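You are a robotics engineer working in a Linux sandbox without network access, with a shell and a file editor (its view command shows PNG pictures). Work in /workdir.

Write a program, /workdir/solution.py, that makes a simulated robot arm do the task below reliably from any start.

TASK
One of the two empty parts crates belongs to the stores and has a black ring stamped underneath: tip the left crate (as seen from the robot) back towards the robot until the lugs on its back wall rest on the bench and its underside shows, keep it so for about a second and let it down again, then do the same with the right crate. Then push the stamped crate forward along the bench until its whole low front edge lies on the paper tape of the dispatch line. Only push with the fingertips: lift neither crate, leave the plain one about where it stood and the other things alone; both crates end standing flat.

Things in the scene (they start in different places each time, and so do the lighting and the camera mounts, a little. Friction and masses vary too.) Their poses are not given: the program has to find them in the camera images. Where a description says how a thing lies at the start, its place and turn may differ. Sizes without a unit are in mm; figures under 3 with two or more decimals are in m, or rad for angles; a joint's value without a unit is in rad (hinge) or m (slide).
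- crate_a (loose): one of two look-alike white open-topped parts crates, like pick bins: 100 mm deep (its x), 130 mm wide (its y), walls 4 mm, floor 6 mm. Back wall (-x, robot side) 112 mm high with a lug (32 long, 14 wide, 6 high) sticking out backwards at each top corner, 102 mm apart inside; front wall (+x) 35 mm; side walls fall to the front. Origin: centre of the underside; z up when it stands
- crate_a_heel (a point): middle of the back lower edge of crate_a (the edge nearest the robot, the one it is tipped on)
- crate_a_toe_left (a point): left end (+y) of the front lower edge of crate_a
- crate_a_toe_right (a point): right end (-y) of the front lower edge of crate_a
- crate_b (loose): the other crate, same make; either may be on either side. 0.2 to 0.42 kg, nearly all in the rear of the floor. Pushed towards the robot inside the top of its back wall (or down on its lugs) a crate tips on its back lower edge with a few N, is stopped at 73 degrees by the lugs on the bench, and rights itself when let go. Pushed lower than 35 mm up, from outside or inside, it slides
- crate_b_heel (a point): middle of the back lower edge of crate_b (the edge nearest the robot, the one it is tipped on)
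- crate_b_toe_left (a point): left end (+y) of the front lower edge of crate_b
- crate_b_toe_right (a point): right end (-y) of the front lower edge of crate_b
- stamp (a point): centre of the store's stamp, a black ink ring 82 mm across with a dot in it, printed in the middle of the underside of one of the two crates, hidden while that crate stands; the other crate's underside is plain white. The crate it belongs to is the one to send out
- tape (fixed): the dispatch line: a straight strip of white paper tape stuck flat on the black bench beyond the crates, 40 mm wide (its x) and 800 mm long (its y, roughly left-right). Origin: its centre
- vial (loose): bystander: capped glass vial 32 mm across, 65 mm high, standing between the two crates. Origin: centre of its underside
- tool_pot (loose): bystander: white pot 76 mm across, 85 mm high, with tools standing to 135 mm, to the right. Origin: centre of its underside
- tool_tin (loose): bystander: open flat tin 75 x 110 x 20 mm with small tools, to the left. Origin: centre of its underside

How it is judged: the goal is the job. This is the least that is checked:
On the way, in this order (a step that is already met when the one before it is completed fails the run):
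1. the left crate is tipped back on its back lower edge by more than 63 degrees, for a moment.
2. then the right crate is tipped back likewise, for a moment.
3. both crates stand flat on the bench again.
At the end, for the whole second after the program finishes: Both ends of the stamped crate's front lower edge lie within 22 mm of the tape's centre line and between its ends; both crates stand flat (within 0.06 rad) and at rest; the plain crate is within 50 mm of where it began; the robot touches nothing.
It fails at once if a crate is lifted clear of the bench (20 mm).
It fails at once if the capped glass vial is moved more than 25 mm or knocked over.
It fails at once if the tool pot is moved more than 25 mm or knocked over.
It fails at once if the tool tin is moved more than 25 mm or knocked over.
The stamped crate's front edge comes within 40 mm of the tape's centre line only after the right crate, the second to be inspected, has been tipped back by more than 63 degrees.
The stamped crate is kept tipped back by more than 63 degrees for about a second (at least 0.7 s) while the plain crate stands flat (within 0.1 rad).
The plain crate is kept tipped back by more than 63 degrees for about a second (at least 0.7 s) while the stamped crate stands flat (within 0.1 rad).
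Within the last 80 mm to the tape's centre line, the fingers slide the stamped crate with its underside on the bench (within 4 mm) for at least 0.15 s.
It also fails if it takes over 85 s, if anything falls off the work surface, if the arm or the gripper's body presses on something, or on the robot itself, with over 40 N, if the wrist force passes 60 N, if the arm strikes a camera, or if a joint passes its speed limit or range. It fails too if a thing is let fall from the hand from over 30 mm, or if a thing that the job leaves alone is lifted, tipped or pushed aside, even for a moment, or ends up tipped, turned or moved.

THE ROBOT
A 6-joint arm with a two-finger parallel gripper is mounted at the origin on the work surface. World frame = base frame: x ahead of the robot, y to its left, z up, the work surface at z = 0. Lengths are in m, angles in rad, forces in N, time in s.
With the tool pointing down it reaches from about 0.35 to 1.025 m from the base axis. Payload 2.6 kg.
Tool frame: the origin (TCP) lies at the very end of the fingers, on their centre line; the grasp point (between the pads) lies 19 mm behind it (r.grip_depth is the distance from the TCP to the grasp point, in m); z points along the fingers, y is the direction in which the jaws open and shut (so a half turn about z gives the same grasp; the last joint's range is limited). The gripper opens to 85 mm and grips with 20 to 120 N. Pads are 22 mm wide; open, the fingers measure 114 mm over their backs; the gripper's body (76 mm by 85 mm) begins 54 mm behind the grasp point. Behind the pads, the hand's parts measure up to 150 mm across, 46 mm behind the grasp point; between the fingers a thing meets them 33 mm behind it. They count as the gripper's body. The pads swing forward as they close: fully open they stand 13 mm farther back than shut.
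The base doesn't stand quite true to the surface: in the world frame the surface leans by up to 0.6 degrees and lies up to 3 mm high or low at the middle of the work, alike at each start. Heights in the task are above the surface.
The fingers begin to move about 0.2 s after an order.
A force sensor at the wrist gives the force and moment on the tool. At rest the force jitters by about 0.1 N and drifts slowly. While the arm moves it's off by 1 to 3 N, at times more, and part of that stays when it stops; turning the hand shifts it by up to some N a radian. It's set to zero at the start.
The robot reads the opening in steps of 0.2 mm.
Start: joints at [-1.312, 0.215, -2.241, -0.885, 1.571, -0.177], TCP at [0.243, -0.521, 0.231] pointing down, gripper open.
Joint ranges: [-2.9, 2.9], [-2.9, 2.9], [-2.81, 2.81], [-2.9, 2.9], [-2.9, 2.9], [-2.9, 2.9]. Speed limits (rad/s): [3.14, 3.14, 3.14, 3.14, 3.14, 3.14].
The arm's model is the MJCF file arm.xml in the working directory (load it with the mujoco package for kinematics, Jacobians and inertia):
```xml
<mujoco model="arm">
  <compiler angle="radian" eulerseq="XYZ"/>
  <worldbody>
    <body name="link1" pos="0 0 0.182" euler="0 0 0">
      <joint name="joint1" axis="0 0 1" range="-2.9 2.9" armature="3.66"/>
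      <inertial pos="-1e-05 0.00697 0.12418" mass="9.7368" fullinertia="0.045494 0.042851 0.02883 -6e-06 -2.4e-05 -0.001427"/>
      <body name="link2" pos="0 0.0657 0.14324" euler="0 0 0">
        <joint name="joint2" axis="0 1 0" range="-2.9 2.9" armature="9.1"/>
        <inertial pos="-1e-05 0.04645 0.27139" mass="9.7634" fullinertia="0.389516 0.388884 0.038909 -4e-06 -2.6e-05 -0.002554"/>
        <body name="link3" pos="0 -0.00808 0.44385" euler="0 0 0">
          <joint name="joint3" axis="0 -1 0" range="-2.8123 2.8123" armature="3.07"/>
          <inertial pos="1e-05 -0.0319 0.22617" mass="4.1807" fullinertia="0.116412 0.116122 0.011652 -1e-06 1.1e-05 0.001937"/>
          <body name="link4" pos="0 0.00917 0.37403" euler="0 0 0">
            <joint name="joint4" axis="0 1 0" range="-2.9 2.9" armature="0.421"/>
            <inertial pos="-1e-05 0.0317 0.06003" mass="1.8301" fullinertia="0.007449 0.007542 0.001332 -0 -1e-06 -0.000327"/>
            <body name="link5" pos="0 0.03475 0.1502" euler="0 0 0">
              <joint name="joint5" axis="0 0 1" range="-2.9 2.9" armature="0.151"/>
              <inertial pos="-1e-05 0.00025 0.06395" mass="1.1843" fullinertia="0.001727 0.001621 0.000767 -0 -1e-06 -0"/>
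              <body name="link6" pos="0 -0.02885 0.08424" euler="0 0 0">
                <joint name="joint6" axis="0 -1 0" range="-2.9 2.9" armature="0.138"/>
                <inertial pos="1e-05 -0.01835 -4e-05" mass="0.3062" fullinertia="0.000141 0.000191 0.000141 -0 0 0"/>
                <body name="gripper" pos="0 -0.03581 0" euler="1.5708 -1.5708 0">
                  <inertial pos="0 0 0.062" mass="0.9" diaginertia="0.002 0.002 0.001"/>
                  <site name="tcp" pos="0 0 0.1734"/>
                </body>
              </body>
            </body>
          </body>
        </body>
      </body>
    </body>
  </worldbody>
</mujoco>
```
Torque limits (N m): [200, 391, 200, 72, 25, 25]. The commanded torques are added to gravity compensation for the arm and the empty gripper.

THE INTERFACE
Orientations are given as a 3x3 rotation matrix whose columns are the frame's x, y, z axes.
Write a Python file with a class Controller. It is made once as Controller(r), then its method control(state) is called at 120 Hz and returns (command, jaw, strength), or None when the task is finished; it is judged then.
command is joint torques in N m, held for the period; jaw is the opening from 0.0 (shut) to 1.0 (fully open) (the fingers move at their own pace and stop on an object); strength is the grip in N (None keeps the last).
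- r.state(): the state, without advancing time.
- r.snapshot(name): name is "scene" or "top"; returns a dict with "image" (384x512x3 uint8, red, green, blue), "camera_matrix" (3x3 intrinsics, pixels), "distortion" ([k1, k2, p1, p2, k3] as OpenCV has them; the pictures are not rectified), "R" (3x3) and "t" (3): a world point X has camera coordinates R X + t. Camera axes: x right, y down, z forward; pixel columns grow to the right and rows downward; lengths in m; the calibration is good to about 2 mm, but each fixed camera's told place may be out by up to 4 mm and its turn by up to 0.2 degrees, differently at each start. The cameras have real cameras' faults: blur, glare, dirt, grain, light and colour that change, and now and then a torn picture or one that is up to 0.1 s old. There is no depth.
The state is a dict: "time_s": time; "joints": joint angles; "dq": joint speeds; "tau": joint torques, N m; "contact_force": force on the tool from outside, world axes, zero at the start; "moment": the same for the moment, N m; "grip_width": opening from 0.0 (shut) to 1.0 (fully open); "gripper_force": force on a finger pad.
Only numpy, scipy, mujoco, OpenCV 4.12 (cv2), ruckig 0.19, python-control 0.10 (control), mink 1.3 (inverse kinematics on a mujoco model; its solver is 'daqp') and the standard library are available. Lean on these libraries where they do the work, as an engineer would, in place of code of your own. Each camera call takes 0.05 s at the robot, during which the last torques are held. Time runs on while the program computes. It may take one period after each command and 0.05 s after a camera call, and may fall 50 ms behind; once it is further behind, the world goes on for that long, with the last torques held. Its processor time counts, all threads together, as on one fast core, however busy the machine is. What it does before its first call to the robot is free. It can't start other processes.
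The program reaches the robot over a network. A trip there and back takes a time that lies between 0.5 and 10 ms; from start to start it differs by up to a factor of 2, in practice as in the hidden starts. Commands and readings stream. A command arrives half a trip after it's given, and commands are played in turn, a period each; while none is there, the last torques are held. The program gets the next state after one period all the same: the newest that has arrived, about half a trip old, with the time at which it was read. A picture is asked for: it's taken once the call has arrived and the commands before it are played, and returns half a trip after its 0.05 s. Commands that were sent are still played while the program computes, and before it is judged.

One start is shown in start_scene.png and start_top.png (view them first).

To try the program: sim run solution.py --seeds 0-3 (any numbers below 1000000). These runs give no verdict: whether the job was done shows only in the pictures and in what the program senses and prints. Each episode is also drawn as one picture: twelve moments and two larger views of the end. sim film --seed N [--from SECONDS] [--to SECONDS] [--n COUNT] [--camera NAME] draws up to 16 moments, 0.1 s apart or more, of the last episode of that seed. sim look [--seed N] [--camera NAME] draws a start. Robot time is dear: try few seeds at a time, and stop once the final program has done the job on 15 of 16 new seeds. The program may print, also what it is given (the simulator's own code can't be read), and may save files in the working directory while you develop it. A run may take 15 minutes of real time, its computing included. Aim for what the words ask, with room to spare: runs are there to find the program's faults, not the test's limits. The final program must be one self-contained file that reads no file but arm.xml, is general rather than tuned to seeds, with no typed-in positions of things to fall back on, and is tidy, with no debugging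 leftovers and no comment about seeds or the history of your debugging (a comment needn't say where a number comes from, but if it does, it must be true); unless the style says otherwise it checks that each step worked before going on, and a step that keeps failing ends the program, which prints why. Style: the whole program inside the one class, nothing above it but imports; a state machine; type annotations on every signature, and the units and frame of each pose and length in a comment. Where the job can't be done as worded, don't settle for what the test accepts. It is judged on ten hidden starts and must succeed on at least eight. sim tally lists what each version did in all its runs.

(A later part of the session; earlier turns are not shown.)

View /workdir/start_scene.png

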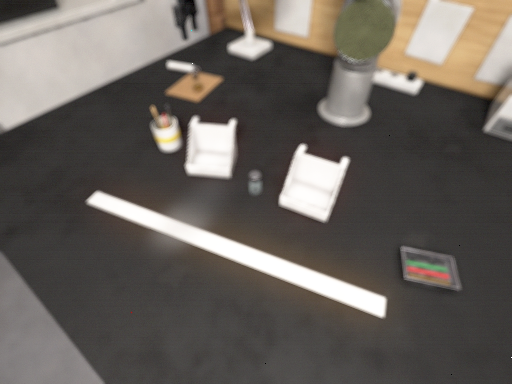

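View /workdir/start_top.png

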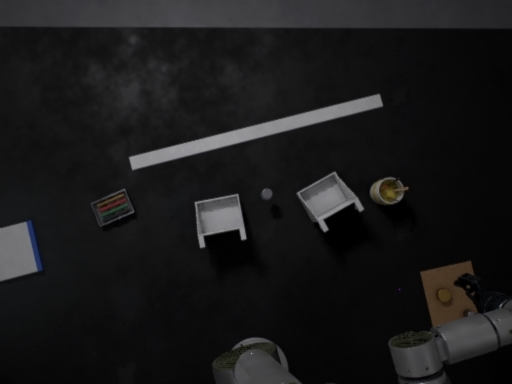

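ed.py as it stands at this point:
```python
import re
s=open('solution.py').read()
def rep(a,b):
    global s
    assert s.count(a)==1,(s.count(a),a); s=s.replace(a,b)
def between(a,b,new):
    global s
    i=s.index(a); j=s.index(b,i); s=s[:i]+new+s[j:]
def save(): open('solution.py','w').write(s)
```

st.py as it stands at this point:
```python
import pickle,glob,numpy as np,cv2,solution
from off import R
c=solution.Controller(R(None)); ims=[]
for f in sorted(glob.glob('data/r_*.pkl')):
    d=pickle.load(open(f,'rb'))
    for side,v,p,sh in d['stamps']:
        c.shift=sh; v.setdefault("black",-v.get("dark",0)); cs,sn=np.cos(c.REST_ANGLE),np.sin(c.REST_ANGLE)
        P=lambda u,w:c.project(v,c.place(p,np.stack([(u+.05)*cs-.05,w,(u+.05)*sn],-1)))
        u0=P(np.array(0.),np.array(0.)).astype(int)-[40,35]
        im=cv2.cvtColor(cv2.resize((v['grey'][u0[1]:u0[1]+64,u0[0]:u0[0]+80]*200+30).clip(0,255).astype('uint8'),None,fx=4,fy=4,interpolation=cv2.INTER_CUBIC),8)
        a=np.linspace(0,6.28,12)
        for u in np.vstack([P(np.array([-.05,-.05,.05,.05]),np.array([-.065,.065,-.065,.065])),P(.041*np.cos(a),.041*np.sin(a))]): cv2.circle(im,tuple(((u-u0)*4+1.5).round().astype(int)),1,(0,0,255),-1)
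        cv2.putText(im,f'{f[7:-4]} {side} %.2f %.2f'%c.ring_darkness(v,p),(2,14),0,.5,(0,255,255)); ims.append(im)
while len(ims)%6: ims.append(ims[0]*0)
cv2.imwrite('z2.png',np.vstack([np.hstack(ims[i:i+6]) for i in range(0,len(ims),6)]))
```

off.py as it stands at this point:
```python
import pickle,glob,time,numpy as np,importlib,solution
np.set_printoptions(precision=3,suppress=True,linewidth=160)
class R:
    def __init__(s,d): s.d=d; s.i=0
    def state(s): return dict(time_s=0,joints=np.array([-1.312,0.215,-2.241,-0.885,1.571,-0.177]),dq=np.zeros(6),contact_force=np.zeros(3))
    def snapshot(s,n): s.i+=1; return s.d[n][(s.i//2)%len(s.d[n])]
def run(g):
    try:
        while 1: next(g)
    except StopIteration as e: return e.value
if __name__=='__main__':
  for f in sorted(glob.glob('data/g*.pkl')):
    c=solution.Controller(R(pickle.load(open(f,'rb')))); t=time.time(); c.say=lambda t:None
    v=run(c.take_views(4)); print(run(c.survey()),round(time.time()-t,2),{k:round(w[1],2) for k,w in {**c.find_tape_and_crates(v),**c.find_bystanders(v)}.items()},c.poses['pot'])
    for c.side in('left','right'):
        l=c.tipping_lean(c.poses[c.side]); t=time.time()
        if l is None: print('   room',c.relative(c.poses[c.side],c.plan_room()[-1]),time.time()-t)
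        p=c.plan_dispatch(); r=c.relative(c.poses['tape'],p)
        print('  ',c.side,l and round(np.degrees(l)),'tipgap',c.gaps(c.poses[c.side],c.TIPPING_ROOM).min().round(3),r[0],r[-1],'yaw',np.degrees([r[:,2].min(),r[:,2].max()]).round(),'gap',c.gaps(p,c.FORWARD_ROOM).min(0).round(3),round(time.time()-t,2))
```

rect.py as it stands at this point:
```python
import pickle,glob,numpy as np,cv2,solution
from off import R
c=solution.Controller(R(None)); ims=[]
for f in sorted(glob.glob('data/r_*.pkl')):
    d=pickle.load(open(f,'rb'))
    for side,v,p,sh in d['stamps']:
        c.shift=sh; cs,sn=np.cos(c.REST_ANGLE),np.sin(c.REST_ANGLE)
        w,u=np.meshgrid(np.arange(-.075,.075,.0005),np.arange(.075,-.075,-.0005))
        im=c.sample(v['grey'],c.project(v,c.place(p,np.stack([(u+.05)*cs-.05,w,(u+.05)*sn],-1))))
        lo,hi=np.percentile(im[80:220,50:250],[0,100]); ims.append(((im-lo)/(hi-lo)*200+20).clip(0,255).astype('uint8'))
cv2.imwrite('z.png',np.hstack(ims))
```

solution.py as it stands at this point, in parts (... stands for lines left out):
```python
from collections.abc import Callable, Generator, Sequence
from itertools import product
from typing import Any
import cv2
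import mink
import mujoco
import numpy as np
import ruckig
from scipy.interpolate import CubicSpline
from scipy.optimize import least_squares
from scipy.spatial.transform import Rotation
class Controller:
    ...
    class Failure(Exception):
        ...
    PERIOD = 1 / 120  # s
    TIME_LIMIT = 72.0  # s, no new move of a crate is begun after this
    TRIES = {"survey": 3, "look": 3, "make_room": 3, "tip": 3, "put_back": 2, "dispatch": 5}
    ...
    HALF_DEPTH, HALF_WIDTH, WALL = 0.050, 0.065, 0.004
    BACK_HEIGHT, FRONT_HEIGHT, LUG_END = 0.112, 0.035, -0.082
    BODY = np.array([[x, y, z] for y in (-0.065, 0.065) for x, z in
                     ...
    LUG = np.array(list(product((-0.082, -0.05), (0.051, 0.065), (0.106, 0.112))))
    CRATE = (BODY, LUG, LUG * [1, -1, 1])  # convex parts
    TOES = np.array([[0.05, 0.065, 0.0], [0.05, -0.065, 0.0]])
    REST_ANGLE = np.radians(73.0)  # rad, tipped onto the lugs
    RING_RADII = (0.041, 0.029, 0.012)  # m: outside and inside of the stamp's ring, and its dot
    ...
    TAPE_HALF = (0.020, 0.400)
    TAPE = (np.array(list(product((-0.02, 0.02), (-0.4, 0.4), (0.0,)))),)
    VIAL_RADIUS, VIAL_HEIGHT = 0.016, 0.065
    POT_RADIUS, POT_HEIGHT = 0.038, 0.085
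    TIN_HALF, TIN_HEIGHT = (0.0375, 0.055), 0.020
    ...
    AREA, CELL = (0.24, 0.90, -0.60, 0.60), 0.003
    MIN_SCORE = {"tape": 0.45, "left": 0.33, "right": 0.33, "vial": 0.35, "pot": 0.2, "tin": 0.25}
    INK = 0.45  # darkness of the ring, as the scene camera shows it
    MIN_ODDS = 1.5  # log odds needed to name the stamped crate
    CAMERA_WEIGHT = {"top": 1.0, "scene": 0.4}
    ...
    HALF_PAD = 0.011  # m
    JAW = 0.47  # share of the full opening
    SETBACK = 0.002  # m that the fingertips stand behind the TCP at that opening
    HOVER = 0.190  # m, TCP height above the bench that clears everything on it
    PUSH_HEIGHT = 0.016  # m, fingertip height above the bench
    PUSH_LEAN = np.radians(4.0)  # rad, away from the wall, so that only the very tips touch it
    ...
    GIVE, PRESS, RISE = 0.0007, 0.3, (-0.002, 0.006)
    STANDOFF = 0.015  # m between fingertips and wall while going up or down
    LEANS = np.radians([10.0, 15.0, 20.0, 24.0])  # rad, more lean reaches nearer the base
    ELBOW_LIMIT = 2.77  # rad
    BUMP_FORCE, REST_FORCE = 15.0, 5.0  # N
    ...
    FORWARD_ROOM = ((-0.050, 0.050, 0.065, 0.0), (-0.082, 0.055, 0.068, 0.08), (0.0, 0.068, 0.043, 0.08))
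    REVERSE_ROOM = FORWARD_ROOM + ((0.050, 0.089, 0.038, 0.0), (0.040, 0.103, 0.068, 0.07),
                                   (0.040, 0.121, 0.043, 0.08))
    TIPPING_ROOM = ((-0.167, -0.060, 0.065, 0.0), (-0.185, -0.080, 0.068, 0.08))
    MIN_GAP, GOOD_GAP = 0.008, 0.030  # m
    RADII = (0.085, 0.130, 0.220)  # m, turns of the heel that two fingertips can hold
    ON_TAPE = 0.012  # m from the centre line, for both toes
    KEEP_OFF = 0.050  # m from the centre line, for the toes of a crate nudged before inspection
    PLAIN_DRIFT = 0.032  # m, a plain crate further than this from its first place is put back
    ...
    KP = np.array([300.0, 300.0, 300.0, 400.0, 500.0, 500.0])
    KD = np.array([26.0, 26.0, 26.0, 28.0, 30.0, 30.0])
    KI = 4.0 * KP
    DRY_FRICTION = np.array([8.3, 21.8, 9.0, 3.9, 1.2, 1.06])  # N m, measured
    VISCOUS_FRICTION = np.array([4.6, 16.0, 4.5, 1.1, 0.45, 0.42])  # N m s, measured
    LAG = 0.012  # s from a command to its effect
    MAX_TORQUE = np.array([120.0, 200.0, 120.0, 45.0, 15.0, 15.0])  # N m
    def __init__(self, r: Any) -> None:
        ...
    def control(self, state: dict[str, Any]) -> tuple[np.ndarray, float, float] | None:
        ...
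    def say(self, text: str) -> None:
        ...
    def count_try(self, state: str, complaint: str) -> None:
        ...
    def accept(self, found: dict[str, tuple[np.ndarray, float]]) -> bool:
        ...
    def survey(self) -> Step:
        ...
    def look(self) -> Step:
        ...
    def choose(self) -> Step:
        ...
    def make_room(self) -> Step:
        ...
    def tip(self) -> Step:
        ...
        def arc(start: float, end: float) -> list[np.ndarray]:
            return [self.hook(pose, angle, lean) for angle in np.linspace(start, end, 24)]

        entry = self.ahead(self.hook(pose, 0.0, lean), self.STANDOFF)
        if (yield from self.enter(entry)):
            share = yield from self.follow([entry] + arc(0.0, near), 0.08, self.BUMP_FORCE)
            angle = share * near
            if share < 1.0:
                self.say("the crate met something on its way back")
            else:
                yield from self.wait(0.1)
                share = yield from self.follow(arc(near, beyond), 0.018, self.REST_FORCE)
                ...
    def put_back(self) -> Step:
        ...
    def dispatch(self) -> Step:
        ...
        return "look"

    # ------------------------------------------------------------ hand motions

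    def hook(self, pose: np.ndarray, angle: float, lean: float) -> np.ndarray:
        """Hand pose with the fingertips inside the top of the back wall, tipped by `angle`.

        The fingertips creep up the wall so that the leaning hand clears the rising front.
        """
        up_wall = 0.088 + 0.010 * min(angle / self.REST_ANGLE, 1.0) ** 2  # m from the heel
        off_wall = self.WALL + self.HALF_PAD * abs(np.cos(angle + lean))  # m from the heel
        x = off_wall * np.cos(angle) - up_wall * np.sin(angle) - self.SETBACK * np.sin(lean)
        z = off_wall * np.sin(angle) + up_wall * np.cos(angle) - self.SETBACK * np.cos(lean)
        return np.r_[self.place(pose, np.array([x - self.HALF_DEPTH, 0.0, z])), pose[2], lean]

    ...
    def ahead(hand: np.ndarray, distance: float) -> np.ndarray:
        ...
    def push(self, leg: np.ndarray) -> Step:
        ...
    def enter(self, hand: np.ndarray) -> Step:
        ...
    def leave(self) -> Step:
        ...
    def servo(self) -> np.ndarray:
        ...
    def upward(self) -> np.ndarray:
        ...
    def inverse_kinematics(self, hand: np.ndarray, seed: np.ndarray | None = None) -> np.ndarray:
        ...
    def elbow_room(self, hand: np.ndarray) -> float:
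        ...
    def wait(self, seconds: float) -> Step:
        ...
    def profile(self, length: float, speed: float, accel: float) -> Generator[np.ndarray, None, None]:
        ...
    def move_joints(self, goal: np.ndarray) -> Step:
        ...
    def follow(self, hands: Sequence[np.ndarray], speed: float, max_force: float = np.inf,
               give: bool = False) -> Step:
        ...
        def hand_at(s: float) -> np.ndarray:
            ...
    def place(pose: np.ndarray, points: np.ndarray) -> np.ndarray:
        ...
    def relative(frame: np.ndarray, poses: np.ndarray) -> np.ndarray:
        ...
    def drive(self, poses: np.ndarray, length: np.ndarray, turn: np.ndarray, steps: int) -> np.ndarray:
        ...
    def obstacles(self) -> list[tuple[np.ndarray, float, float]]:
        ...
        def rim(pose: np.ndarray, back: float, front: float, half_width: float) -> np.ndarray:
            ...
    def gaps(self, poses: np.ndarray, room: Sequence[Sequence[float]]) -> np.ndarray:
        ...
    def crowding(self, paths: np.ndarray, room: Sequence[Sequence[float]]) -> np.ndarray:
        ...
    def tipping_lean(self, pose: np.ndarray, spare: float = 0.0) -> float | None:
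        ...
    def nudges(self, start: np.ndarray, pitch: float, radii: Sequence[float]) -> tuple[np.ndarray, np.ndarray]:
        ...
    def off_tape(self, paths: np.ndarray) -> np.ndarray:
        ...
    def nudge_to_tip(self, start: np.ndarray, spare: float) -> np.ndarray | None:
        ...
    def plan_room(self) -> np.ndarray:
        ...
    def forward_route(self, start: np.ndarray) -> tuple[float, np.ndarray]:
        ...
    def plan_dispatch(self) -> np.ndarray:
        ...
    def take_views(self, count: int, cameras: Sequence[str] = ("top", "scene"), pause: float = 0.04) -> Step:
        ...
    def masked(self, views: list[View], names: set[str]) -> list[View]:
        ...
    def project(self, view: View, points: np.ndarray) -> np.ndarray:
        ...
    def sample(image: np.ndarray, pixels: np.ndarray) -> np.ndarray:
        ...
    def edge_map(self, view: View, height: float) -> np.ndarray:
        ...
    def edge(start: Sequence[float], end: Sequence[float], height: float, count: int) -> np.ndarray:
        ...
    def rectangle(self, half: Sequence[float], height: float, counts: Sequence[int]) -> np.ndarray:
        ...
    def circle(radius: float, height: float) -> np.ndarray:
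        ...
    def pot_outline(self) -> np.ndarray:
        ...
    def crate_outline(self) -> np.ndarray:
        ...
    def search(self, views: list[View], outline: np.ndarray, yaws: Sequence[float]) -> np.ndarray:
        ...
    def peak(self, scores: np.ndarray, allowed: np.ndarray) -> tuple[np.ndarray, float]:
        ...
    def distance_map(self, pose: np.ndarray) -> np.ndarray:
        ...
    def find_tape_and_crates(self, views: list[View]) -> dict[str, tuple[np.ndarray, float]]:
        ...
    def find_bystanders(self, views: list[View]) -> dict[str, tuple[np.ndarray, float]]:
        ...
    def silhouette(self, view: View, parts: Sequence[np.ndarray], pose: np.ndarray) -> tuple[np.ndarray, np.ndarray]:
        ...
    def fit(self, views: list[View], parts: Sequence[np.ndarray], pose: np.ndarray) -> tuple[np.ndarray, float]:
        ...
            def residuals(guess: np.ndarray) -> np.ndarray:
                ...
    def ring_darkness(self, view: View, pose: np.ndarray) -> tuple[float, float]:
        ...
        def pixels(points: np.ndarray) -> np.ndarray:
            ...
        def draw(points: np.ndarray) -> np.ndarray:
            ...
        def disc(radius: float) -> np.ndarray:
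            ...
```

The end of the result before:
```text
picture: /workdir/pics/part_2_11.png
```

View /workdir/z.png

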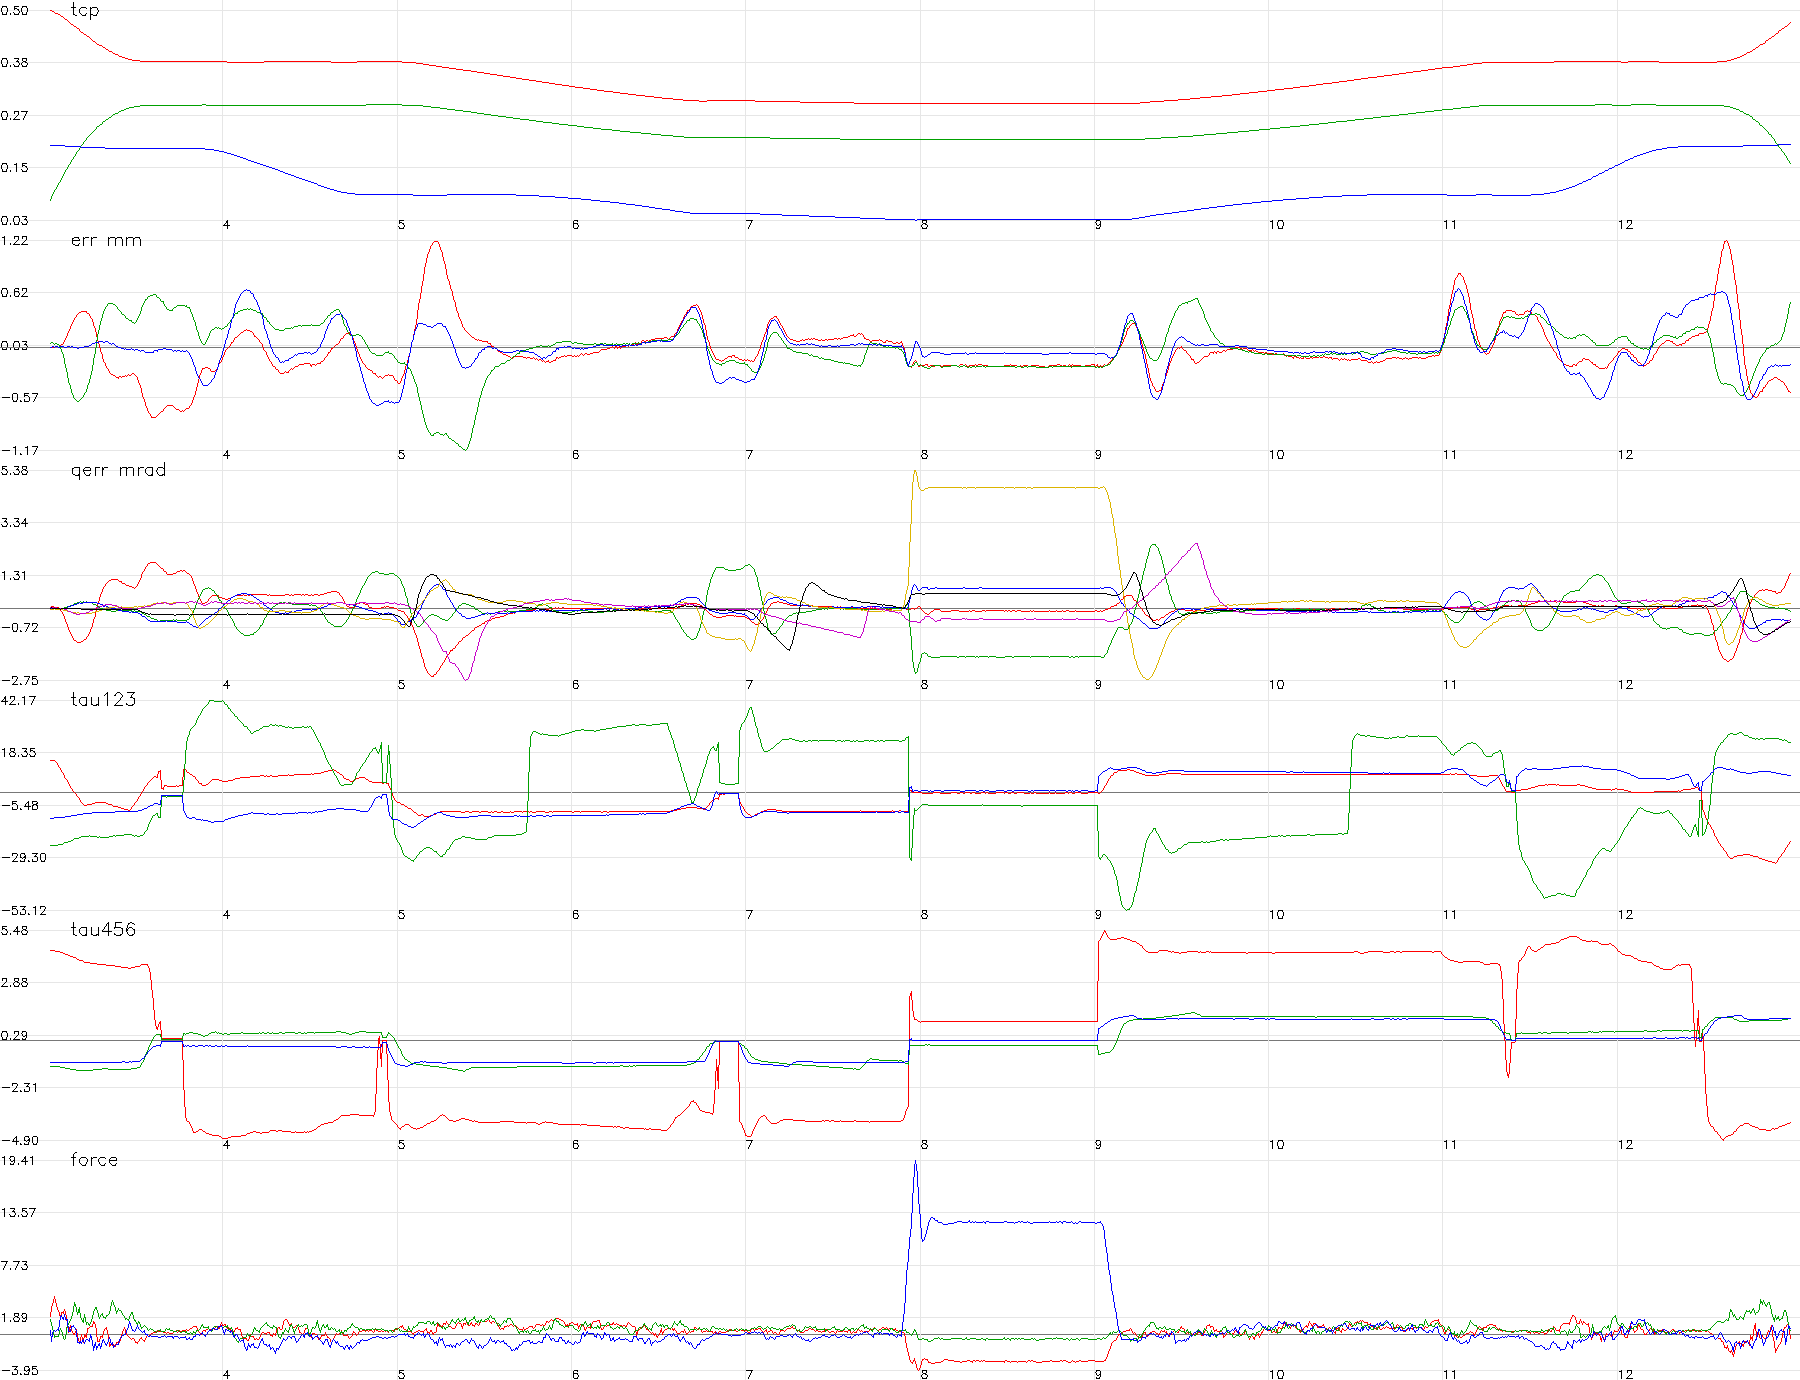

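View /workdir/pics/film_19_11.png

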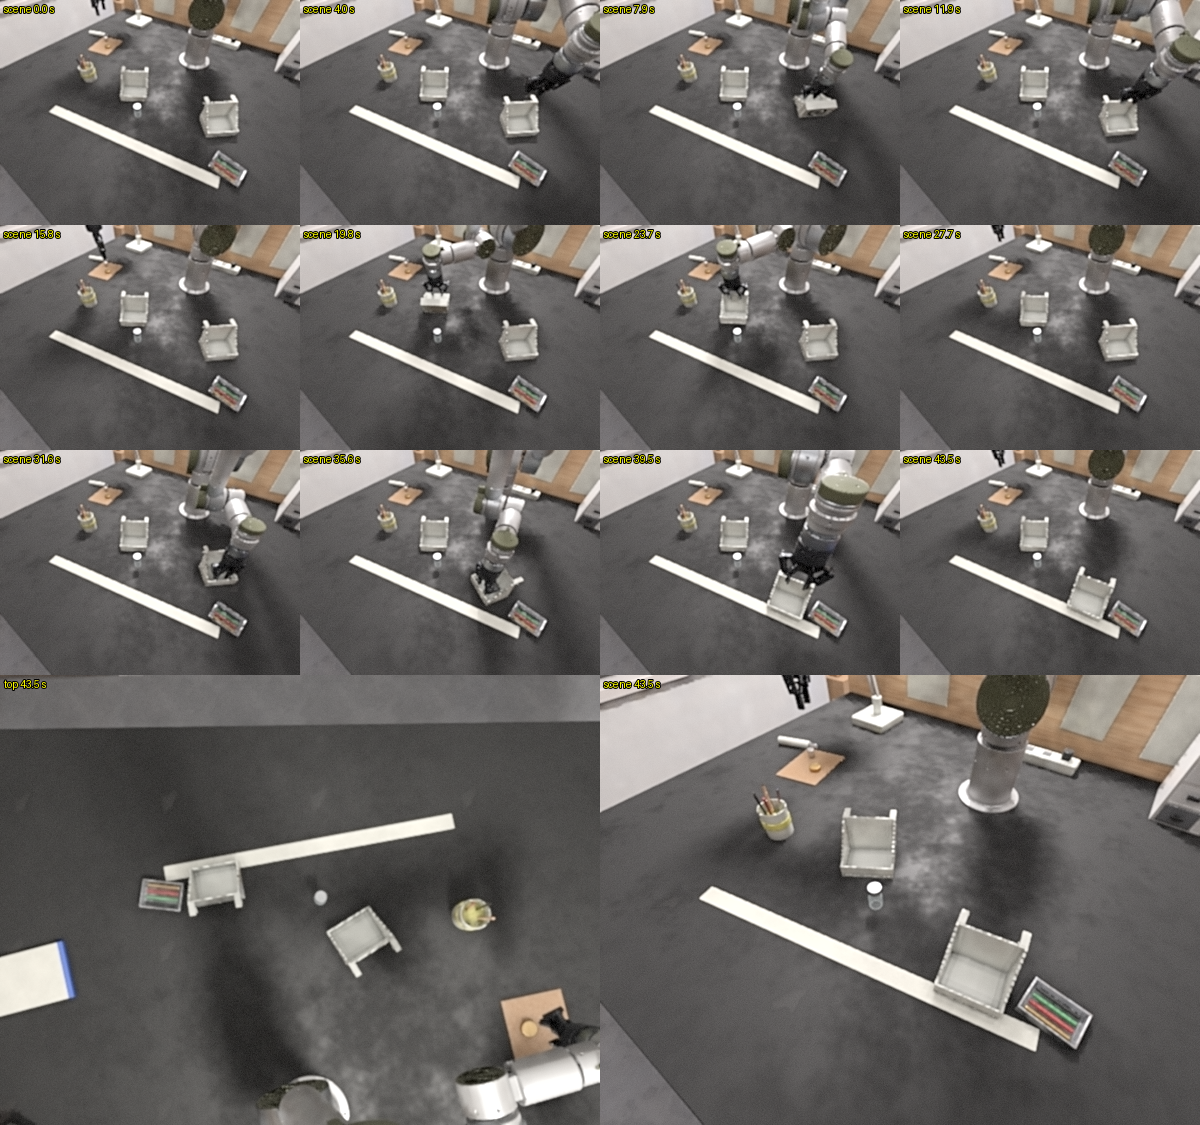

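```bash
cd /workdir; cat > e6.py <<'E'
from ed import *
between('''        The fingertips creep up the wall''','        off_wall =','''        The fingertips first sink a little on the wall, which keeps the heel from slipping, and
        then creep up it, so that the leaning hand clears the rising front wall.
        """
        share = min(angle / self.REST_ANGLE, 1.0)
        touch = 0.095 - 0.012 * share + 0.026 * share ** 2  # m from the heel to the pads' rear edge
        up_wall = touch - self.HALF_PAD * np.sin(angle + lean)  # m from the heel
''')
rep('arc(near, beyond), 0.018','arc(near, beyond), 0.015')
save()
E
python e6.py; cat solution.py devtail.py > dev.py; sim run dev.py --seeds 20-25 > run1.out 2>&1
grep -v "peaks\|printed\|found" run1.out; grep peaks run1.out | cut -c70-; python st.py
```

View /workdir/z2.png

```text
seed 20: ran (76.2 s, 1.82 s of it while the program computed)
    [ 10.9 s] left crate stands flat, (-2, -1) mm and 0.0 deg from where it was expected
    [ 18.1 s] left crate rested on its lugs at 74 deg, ring darkness -0.23 +- 0.58
    [ 23.9 s] left crate stands flat, (-0, 0) mm and -0.1 deg from where it was expected
    [ 30.9 s] right crate rested on its lugs at 75 deg, ring darkness 0.32 +- 0.38
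    [ 36.2 s] right crate stands flat, (-0, -0) mm and -0.2 deg from where it was expected
    [ 36.6 s] the pictures do not tell the crates apart; looking again
    [ 43.6 s] left crate rested on its lugs at 74 deg, ring darkness -0.01 +- 0.48
    [ 49.4 s] left crate stands flat, (-1, 0) mm and -0.1 deg from where it was expected
    [ 49.6 s] the pictures do not tell the crates apart; looking again
    [ 56.3 s] right crate rested on its lugs at 75 deg, ring darkness 0.38 +- 0.35
    [ 61.7 s] right crate stands flat, (-0, -0) mm and -0.2 deg from where it was expected
    [ 61.9 s] the pictures do not tell the crates apart; looking again
    [ 68.9 s] left crate rested on its lugs at 74 deg, ring darkness -0.15 +- 0.51
    [ 74.7 s] left crate stands flat, (-0, -0) mm and 0.0 deg from where it was expected
    [ 74.9 s] the pictures do not tell the crates apart; looking again
    [ 74.9 s] stopped: no time left for 'tip' on the right crate
    saved 545_190
seed 21: ran (41.9 s, 1.48 s of it while the program computed)
    [  9.4 s] left crate rested on its lugs at 74 deg, ring darkness 0.54 +- 0.10
    [ 15.4 s] left crate stands flat, (-0, 0) mm and -0.0 deg from where it was expected
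    [ 22.5 s] right crate rested on its lugs at 76 deg, ring darkness -0.04 +- 0.03
    [ 27.9 s] right crate stands flat, (-0, 0) mm and -0.1 deg from where it was expected
    [ 40.4 s] left crate stands flat, (-0, -1) mm and -0.7 deg from where it was expected
    [ 40.6 s] done: the left crate's toes are [ 1. -1.] mm from the tape's centre line
    saved 455_282
seed 22: ran (39.03 s, 1.39 s of it while the program computed)
    [  9.2 s] left crate rested on its lugs at 74 deg, ring darkness 0.40 +- 0.07
    [ 15.1 s] left crate stands flat, (-1, -1) mm and -0.7 deg from where it was expected
    [ 22.1 s] right crate rested on its lugs at 75 deg, ring darkness 0.04 +- 0.08
    [ 27.5 s] right crate stands flat, (-0, 0) mm and -0.1 deg from where it was expected
    [ 37.5 s] left crate stands flat, (-1, 0) mm and -0.6 deg from where it was expected
    [ 37.7 s] done: the left crate's toes are [-1. -2.] mm from the tape's centre line
    saved 536_232
seed 23: ran (39.06 s, 1.29 s of it while the program computed)
    [  9.2 s] left crate rested on its lugs at 74 deg, ring darkness 0.11 +- 0.14
    [ 15.1 s] left crate stands flat, (-0, -0) mm and 0.0 deg from where it was expected
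    [ 22.2 s] right crate rested on its lugs at 75 deg, ring darkness 0.57 +- 0.10
    [ 27.6 s] right crate stands flat, (-0, -0) mm and -0.3 deg from where it was expected
    [ 37.6 s] right crate stands flat, (-2, 0) mm and 0.9 deg from where it was expected
    [ 37.8 s] done: the right crate's toes are [-3. -1.] mm from the tape's centre line
    saved 561_286
seed 24: ran (39.24 s, 1.02 s of it while the program computed)
    [  8.9 s] left crate rested on its lugs at 74 deg, ring darkness -0.05 +- 0.06
    [ 14.8 s] left crate stands flat, (-0, 0) mm and 0.1 deg from where it was expected
    [ 21.8 s] right crate rested on its lugs at 76 deg, ring darkness 0.50 +- 0.06
    [ 27.2 s] right crate stands flat, (-0, 0) mm and 0.1 deg from where it was expected
    [ 37.8 s] right crate stands flat, (-1, 1) mm and 0.2 deg from where it was expected
    [ 37.9 s] done: the right crate's toes are [-2. -1.] mm from the tape's centre line
    saved 481_239
seed 25: ran (40.9 s, 0.73 s of it while the program computed)
    [  8.7 s] left crate rested on its lugs at 74 deg, ring darkness -0.09 +- 0.12
    [ 14.5 s] left crate stands flat, (-0, -0) mm and -0.2 deg from where it was expected
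    [ 21.6 s] right crate rested on its lugs at 76 deg, ring darkness 0.34 +- 0.08
    [ 27.2 s] right crate stands flat, (-0, 0) mm and 0.0 deg from where it was expected
    [ 39.5 s] right crate stands flat, (-3, 1) mm and 1.1 deg from where it was expected
    [ 39.6 s] done: the right crate's toes are [-5. -2.] mm from the tape's centre line
    saved 541_215
seed 20 drawn, picture: /workdir/pics/film_25_20.png
seed 21 drawn, picture: /workdir/pics/film_25_21.png
seed 22 drawn, picture: /workdir/pics/film_25_22.png
seed 23 drawn, picture: /workdir/pics/film_25_23.png
seed 24 drawn, picture: /workdir/pics/film_25_24.png
seed 25 drawn, picture: /workdir/pics/film_25_25.png
6 run
imit): {'wrist_N': 10.24, 'joint_speed': 0.48}
imit): {'wrist_N': 10.12, 'joint_speed': 0.48}
imit): {'wrist_N': 10.41, 'joint_speed': 0.48}
imit): {'wrist_N': 8.3, 'joint_speed': 0.48}
imit): {'wrist_N': 9.39, 'joint_speed': 0.48}
imit): {'wrist_N': 9.5, 'joint_speed': 0.48}
```

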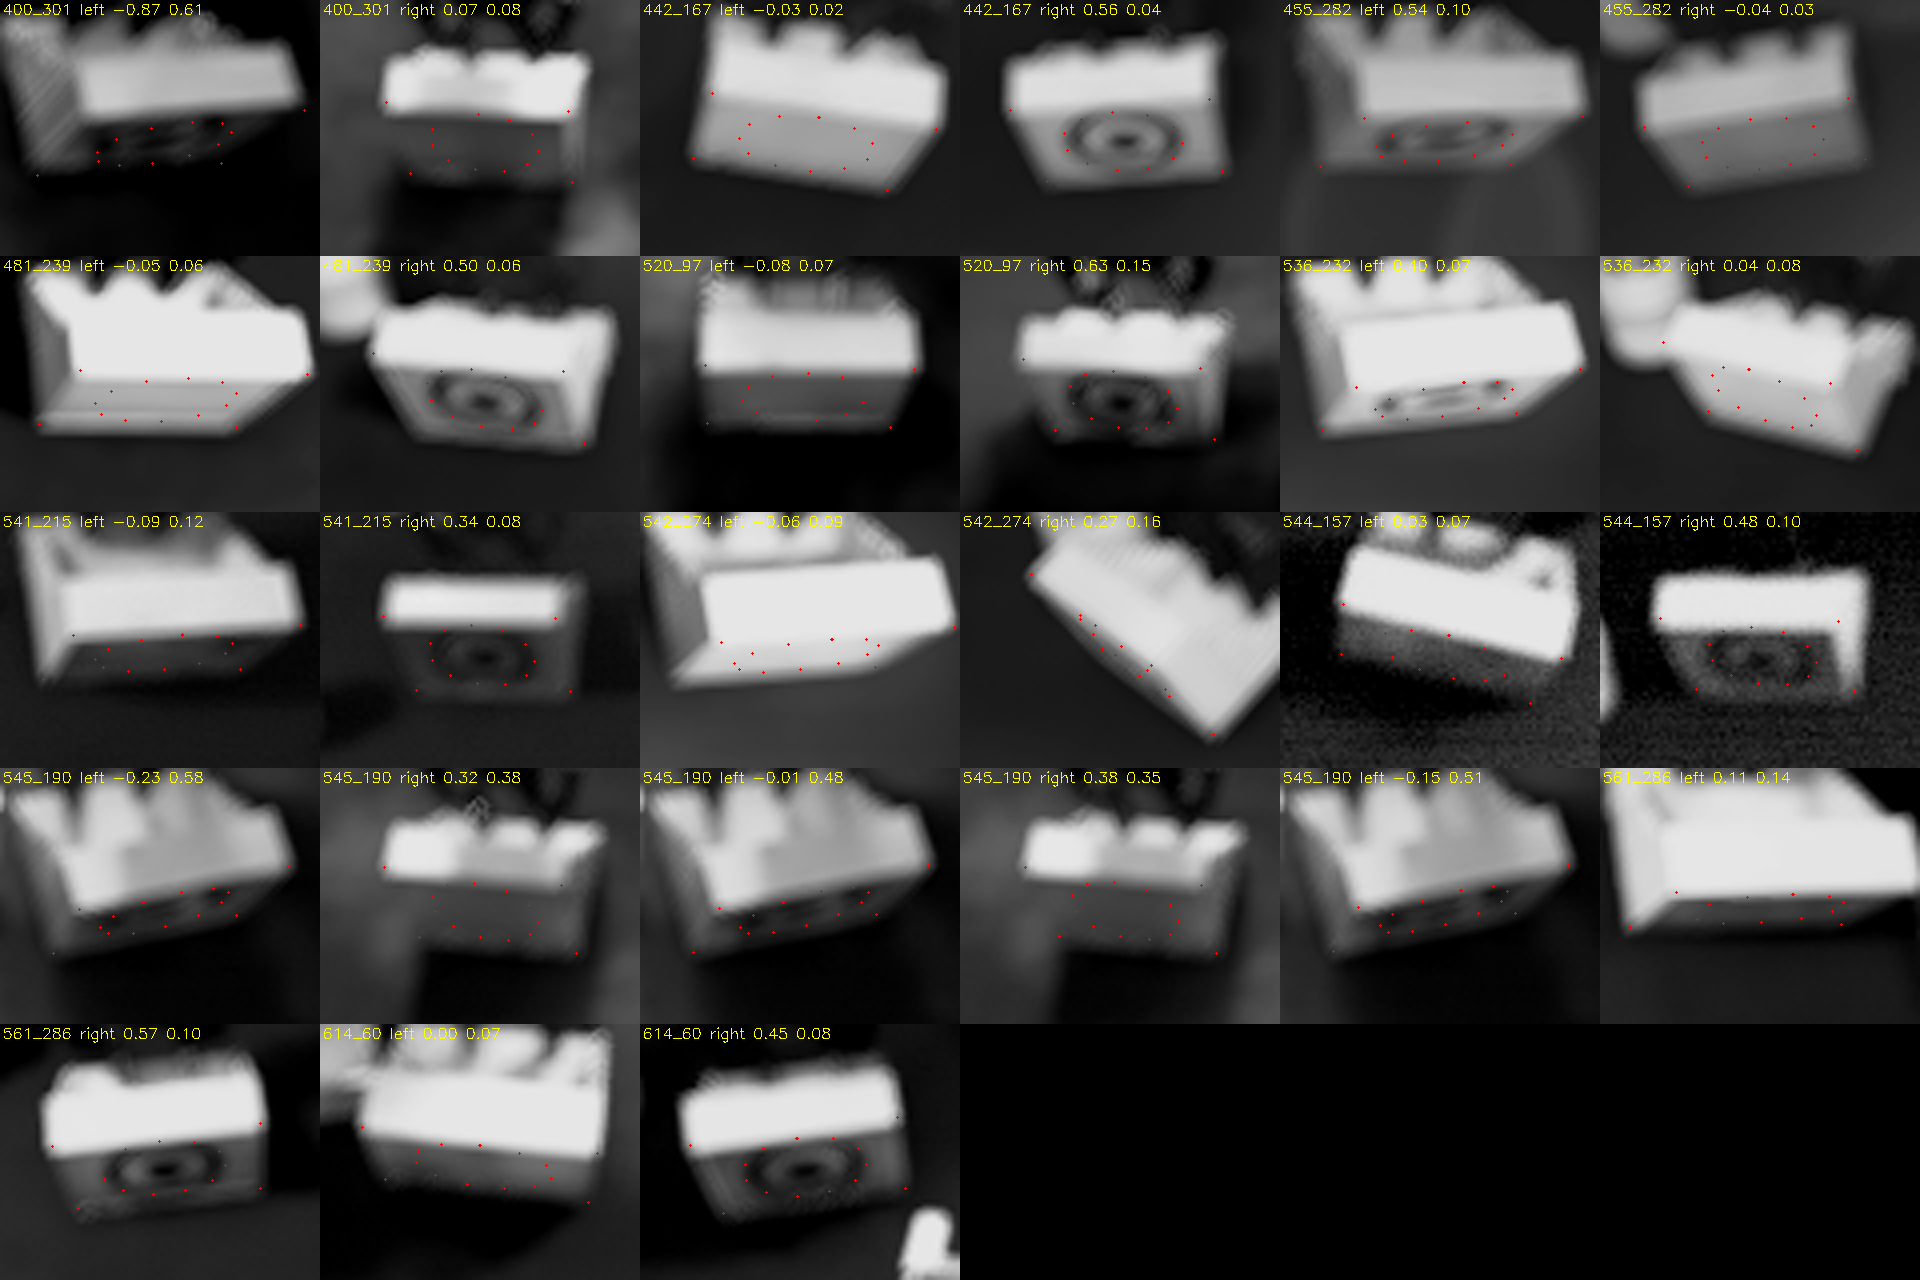

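```bash
cd /workdir; cat > stx.py <<'E'
import pickle,glob,numpy as np,cv2,solution,sys
from itertools import product
from scipy.spatial.transform import Rotation
from off import R
c=solution.Controller(R(None))
LEFT=set(open('left.txt').read().split())
def est(self,view,pose,floor,lin,rng,blurs):
        x = self.HALF_DEPTH
        heel, tilt = np.array([-x, 0.0, 0.0]), Rotation.from_euler("y", -self.REST_ANGLE)
        pixels=lambda points: self.project(view, self.place(pose, tilt.apply(points - heel) + heel))
        size, fine = 96, 4
        corner = pixels(np.zeros((1, 3)))[0].round() - size / 2
        def draw(points):
            canvas = np.zeros((size * fine, size * fine), np.float32)
            outline = ((pixels(points) - corner + 0.5) * fine - 0.5).round().astype(np.int32)
            cv2.fillConvexPoly(canvas, cv2.convexHull(outline), 1.0)
            return cv2.resize(canvas, (size, size), interpolation=cv2.INTER_AREA)
        disc=lambda radius: draw(self.circle(radius, 0.0)[:, :3])
        underside = draw(self.BODY[self.BODY[:, 2] == 0])
        front = draw(self.BODY[self.BODY[:, 0] == x])
        sides = np.clip(draw(self.BODY) - underside - front, 0, 1)
        stamp = disc(self.RING_RADII[0]) - disc(self.RING_RADII[1]) + disc(self.RING_RADII[2])
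        rows, columns = np.nonzero(cv2.dilate(underside, np.ones((5, 5))) > 0.5)
        ramps = (np.mgrid[:size, :size] / size - 0.5).astype(np.float32)
        layers = [-stamp, underside, underside * ramps[0], underside * ramps[1], front, front*ramps[1],sides, 1 - underside - front - sides]
        offsets = np.array(list(product(np.arange(-rng, rng+.1, 0.5), repeat=2)))
        seen = np.maximum(self.sample(cv2.GaussianBlur(view["grey"],(0,0),.6), np.c_[columns, rows][:, None] + corner + offsets) - view["black"],0)**lin
        fits = []
        for blur in blurs:
            basis = np.array([cv2.GaussianBlur(layer, (0, 0), blur)[rows, columns] for layer in layers]).T
            w=(floor/(floor+1-basis[:,1]))[:,None]
            solver = np.linalg.pinv(basis*w, rcond=1e-4)
            levels = solver @ (seen*w)
            misfit = np.sqrt((((seen - basis @ levels)*w)**2).sum(0)/(w**2).sum())
            white=np.maximum(levels[1],.02)
            best = (misfit/white).argmin()
            doubt = misfit[best] * np.sqrt((w**2).sum()/w.sum())*np.linalg.norm(solver[0]) * 3.5 * blur
            fits.append((misfit[best]/white[best], levels[0, best] / white[best], doubt / white[best],blur,tuple(offsets[best])))
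        return min(fits)
S=[]
for f in sorted(glob.glob('data/r_*.pkl')):
    for side,v,p,sh in pickle.load(open(f,'rb'))['stamps']:
        v.setdefault('black',-v.get('dark',0)); S.append((f[7:-4],side,v,p,sh,(side=='left')==(f[7:-4] in LEFT)))
if __name__=='__main__':
  for floor,lin,rng in product((.03,.1,.3),(1,.5,2),(3,)):
    o=[]
    for n,side,v,p,c.shift,lab in S: o.append(est(c,v,p,floor,lin,rng,(1.4,1.9,2.5))[1:3])
    o=np.array(o); lab=np.array([s[5] for s in S])
    print(floor,lin,rng,'\n  ring ',np.sort(o[lab,0]).round(2),'\n       ',o[lab][o[lab,0].argsort(),1].round(2),'\n  plain',np.sort(o[~lab,0]).round(2),'\n       ',o[~lab][o[~lab,0].argsort(),1].round(2))
E
echo 400_301 455_282 536_232 545_190 > left.txt; python stx.py
```

```text
0.03 1 3 
  ring  [0.22 0.27 0.34 0.41 0.47 0.5  0.5  0.56 0.61 0.62 0.63 0.7  0.75 0.78] 
        [0.32 0.73 0.37 0.1  0.1  0.1  0.08 0.07 0.17 0.05 0.32 0.11 0.5  0.24] 
  plain [-0.12 -0.03 -0.03 -0.02 -0.01  0.    0.01  0.02  0.09  0.11  0.16  0.17  0.22] 
        [0.14 0.1  0.06 0.03 0.03 0.05 0.03 0.07 0.06 0.17 0.26 0.22 0.21]
0.03 0.5 3 
  ring  [0.08 0.11 0.19 0.22 0.26 0.27 0.27 0.31 0.32 0.34 0.35 0.35 0.35 0.4 ] 
        [0.19 0.16 0.19 0.05 0.06 0.05 0.05 0.04 0.06 0.11 0.1  0.17 0.03 0.07] 
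  plain [-0.06 -0.01 -0.01 -0.01 -0.01  0.    0.    0.01  0.02  0.06  0.07  0.08  0.09] 
        [0.07 0.05 0.03 0.01 0.01 0.02 0.03 0.03 0.06 0.08 0.07 0.1  0.11]
0.03 2 3 
  ring  [0.62 0.7  0.71 0.82 0.83 0.84 0.84 0.85 0.93 0.97 1.01 1.03 1.11 1.23] 
        [0.77 1.26 0.16 0.27 0.27 0.16 0.14 0.17 0.11 0.34 0.07 0.27 0.17 0.36] 
  plain [-0.19 -0.05 -0.04 -0.03 -0.03 -0.02  0.02  0.02  0.13  0.16  0.18  0.41  0.42] 
        [0.15 0.1  0.13 0.12 0.06 0.09 0.14 0.08 0.17 0.25 0.14 0.43 0.39]
0.1 1 3 
  ring  [0.27 0.27 0.42 0.48 0.48 0.49 0.49 0.55 0.61 0.61 0.61 0.68 0.69 0.73] 
        [0.25 0.42 0.28 0.08 0.09 0.19 0.08 0.07 0.25 0.12 0.04 0.1  0.36 0.18] 
  plain [-0.11 -0.06 -0.03 -0.02 -0.01 -0.01  0.01  0.02  0.04  0.07  0.1   0.18  0.29] 
        [0.07 0.05 0.03 0.06 0.05 0.03 0.04 0.03 0.06 0.06 0.09 0.09 0.19]
0.1 0.5 3 
  ring  [0.09 0.17 0.24 0.26 0.26 0.27 0.27 0.3  0.3  0.31 0.33 0.34 0.38 0.4 ] 
        [0.12 0.13 0.14 0.05 0.05 0.1  0.04 0.13 0.04 0.05 0.07 0.03 0.06 0.2 ] 
  plain [-0.08 -0.03 -0.02 -0.01 -0.01 -0.    0.    0.01  0.02  0.06  0.07  0.12  0.13] 
        [0.07 0.03 0.02 0.01 0.01 0.03 0.01 0.03 0.03 0.08 0.06 0.09 0.09]
0.1 2 3 
  ring  [0.64 0.72 0.72 0.82 0.82 0.84 0.84 0.84 0.92 0.96 1.   1.03 1.11 1.22] 
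        [0.32 0.15 0.74 0.13 0.17 0.29 0.29 0.14 0.1  0.31 0.06 0.19 0.17 0.3 ] 
  plain [-0.2  -0.1  -0.05 -0.04 -0.02  0.01  0.02  0.03  0.07  0.12  0.17  0.37  0.48] 
        [0.16 0.11 0.11 0.11 0.05 0.08 0.06 0.17 0.13 0.11 0.14 0.22 0.46]
0.3 1 3 
  ring  [0.28 0.36 0.42 0.45 0.46 0.49 0.55 0.58 0.59 0.6  0.6  0.61 0.66 0.66] 
        [0.28 0.08 0.24 0.12 0.07 0.09 0.06 0.08 0.09 0.04 0.14 0.22 0.1  0.27] 
  plain [-0.16 -0.07 -0.04 -0.03 -0.02 -0.    0.    0.01  0.05  0.06  0.08  0.22  0.36] 
        [0.12 0.06 0.03 0.06 0.02 0.03 0.04 0.1  0.06 0.07 0.06 0.11 0.2 ]
0.3 0.5 3 
  ring  [0.09 0.19 0.23 0.25 0.27 0.27 0.3  0.3  0.3  0.31 0.32 0.34 0.37 0.37] 
        [0.18 0.05 0.12 0.04 0.05 0.04 0.11 0.11 0.04 0.05 0.06 0.02 0.06 0.15] 
  plain [-0.05 -0.03 -0.03 -0.02 -0.01 -0.    0.    0.01  0.03  0.07  0.07  0.17  0.18] 
        [0.03 0.03 0.02 0.01 0.01 0.06 0.02 0.01 0.03 0.05 0.07 0.1  0.1 ]
0.3 2 3 
  ring  [0.65 0.68 0.7  0.73 0.76 0.79 0.83 0.85 0.92 0.99 1.   1.02 1.09 1.24] 
        [0.55 0.37 0.57 0.15 0.49 0.11 0.16 0.15 0.1  0.05 0.14 0.15 0.18 0.55] 
  plain [-0.2  -0.13 -0.04 -0.03 -0.    0.    0.01  0.03  0.09  0.14  0.15  0.45  0.49] 
        [0.16 0.07 0.09 0.11 0.05 0.08 0.15 0.08 0.13 0.14 0.16 0.28 0.27]
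```

```bash
cd /workdir; cat > sty.py <<'E'
from stx import *
for n,side,v,p,c.shift,lab in S:
    print(n,side,int(lab),*['| %.2f %5.2f %.2f %.1f %4.1f %4.1f'%(*o[:4],*o[4]) for o in (est(c,v,p,.05,2.2,3,(1.4,1.9,2.5)),est(c,v,p,.1,2.2,3,(1.4,1.9)),est(c,v,p,.05,1.5,3,(1.4,1.9)))])
E
python sty.py
```

```text
400_301 left 1 | 0.13  1.02 0.35 1.9 -1.0 -2.5 | 0.14  1.02 0.34 1.9 -1.0 -2.5 | 0.09  0.79 0.26 1.9 -1.0 -2.5
400_301 right 0 | 0.12  0.18 0.21 1.9 -2.5  0.5 | 0.15  0.13 0.12 1.4 -0.5  1.5 | 0.07  0.12 0.13 1.9 -2.5  0.5
442_167 left 0 | 0.02 -0.03 0.06 2.5  0.5 -1.5 | 0.03 -0.04 0.03 1.9  0.0 -1.5 | 0.02 -0.02 0.02 1.9  0.0 -1.5
442_167 right 1 | 0.05  1.07 0.07 1.9  0.5 -0.5 | 0.05  1.06 0.06 1.9  0.5 -0.5 | 0.04  0.83 0.06 1.9  0.5 -0.5
455_282 left 1 | 0.04  1.10 0.24 2.5  0.0 -2.0 | 0.05  0.86 0.11 1.9  0.0 -1.5 | 0.04  0.64 0.10 1.9  0.0 -1.5
455_282 right 0 | 0.04 -0.06 0.13 2.5 -0.5 -0.5 | 0.04 -0.07 0.06 1.9  0.0  0.0 | 0.03 -0.04 0.04 1.9 -0.5  0.5
481_239 left 0 | 0.03 -0.04 0.13 2.5 -1.5  0.5 | 0.04 -0.07 0.06 1.9 -1.5  0.5 | 0.02 -0.04 0.04 1.9 -1.5  0.5
481_239 right 1 | 0.07  0.98 0.11 1.9  0.5  0.5 | 0.07  0.98 0.11 1.9  0.5  0.5 | 0.05  0.75 0.09 1.9  0.5  0.5
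520_97 left 0 | 0.07 -0.07 0.11 1.9  0.5 -0.5 | 0.08 -0.11 0.12 1.9  0.0  0.0 | 0.04 -0.06 0.08 1.9  0.5  0.0
520_97 right 1 | 0.09  1.30 0.35 2.5 -0.5 -0.5 | 0.10  1.07 0.16 1.9 -0.5  0.5 | 0.07  0.80 0.13 1.9 -0.5  0.5
536_232 left 1 | 0.05  0.89 0.16 1.9 -0.5 -0.5 | 0.05  0.87 0.13 1.9 -0.5 -0.5 | 0.04  0.67 0.12 1.9 -0.5 -0.5
536_232 right 0 | 0.02  0.05 0.15 2.5  0.0 -0.5 | 0.03  0.02 0.07 1.9  0.5 -0.5 | 0.02  0.01 0.04 1.9  0.0 -0.5
541_215 left 0 | 0.15 -0.25 0.18 1.4 -0.5  3.0 | 0.16 -0.23 0.18 1.4  0.0  0.5 | 0.09 -0.22 0.23 1.9 -1.5  3.0
541_215 right 1 | 0.10  0.76 0.17 1.9  0.0  0.5 | 0.10  0.77 0.16 1.9  0.5  0.5 | 0.07  0.57 0.13 1.9  0.0  0.5
542_274 left 0 | 0.02 -0.04 0.09 1.9 -3.0 -0.5 | 0.03 -0.06 0.09 1.9 -2.5 -0.5 | 0.02 -0.01 0.07 1.9 -3.0  0.0
542_274 right 1 | 0.05  1.09 2.34 2.5  0.5 -2.5 | 0.05  0.77 0.80 1.9  0.0 -0.5 | 0.03  0.50 0.79 1.9 -0.5 -0.5
544_157 left 0 | 0.15  0.06 0.15 1.4  0.5  0.5 | 0.16  0.08 0.14 1.4  0.5  0.5 | 0.10  0.10 0.18 1.9  1.5  0.5
544_157 right 1 | 0.10  0.91 0.19 1.9 -0.5  1.0 | 0.11  0.88 0.19 1.9 -0.5  1.5 | 0.08  0.69 0.14 1.9 -0.5  1.0
545_190 left 1 | 0.23  0.64 0.36 1.4  0.5  0.5 | 0.27  0.68 0.37 1.4  0.0  0.5 | 0.15  0.59 0.50 1.9  0.5  0.5
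545_190 right 0 | 0.10  0.49 0.45 2.5 -2.5  3.0 | 0.15  0.30 0.13 1.4 -0.5  1.0 | 0.07  0.21 0.14 1.9 -2.5  0.5
545_190 left 1 | 0.21  0.89 0.32 1.4  0.0  0.5 | 0.26  0.92 0.35 1.4 -0.5  0.5 | 0.13  0.67 0.20 1.4  0.0  0.5
545_190 right 0 | 0.10  0.49 0.47 2.5 -2.5  3.0 | 0.15  0.36 0.26 1.9 -3.0  3.0 | 0.07  0.22 0.15 1.9 -2.5  0.5
545_190 left 1 | 0.21  0.88 0.31 1.4  0.0  0.5 | 0.25  0.93 0.34 1.4 -0.5  0.5 | 0.13  0.66 0.20 1.4  0.0  0.5
561_286 left 0 | 0.10  0.19 0.16 1.4  0.0  0.5 | 0.12  0.18 0.17 1.4  0.0  0.5 | 0.06  0.14 0.09 1.4  0.0  0.5
561_286 right 1 | 0.12  1.17 0.18 1.9  0.0  0.5 | 0.13  1.17 0.19 1.9  0.0  0.5 | 0.09  0.92 0.14 1.9  0.0  0.5
614_60 left 0 | 0.09  0.02 0.09 1.4 -1.5  0.5 | 0.10  0.01 0.09 1.4 -1.0  0.5 | 0.06  0.02 0.06 1.4 -1.5  0.5
614_60 right 1 | 0.11  0.90 0.15 1.9  0.0  0.5 | 0.12  0.90 0.15 1.9  0.0  0.5 | 0.08  0.68 0.11 1.9  0.0  0.5
```

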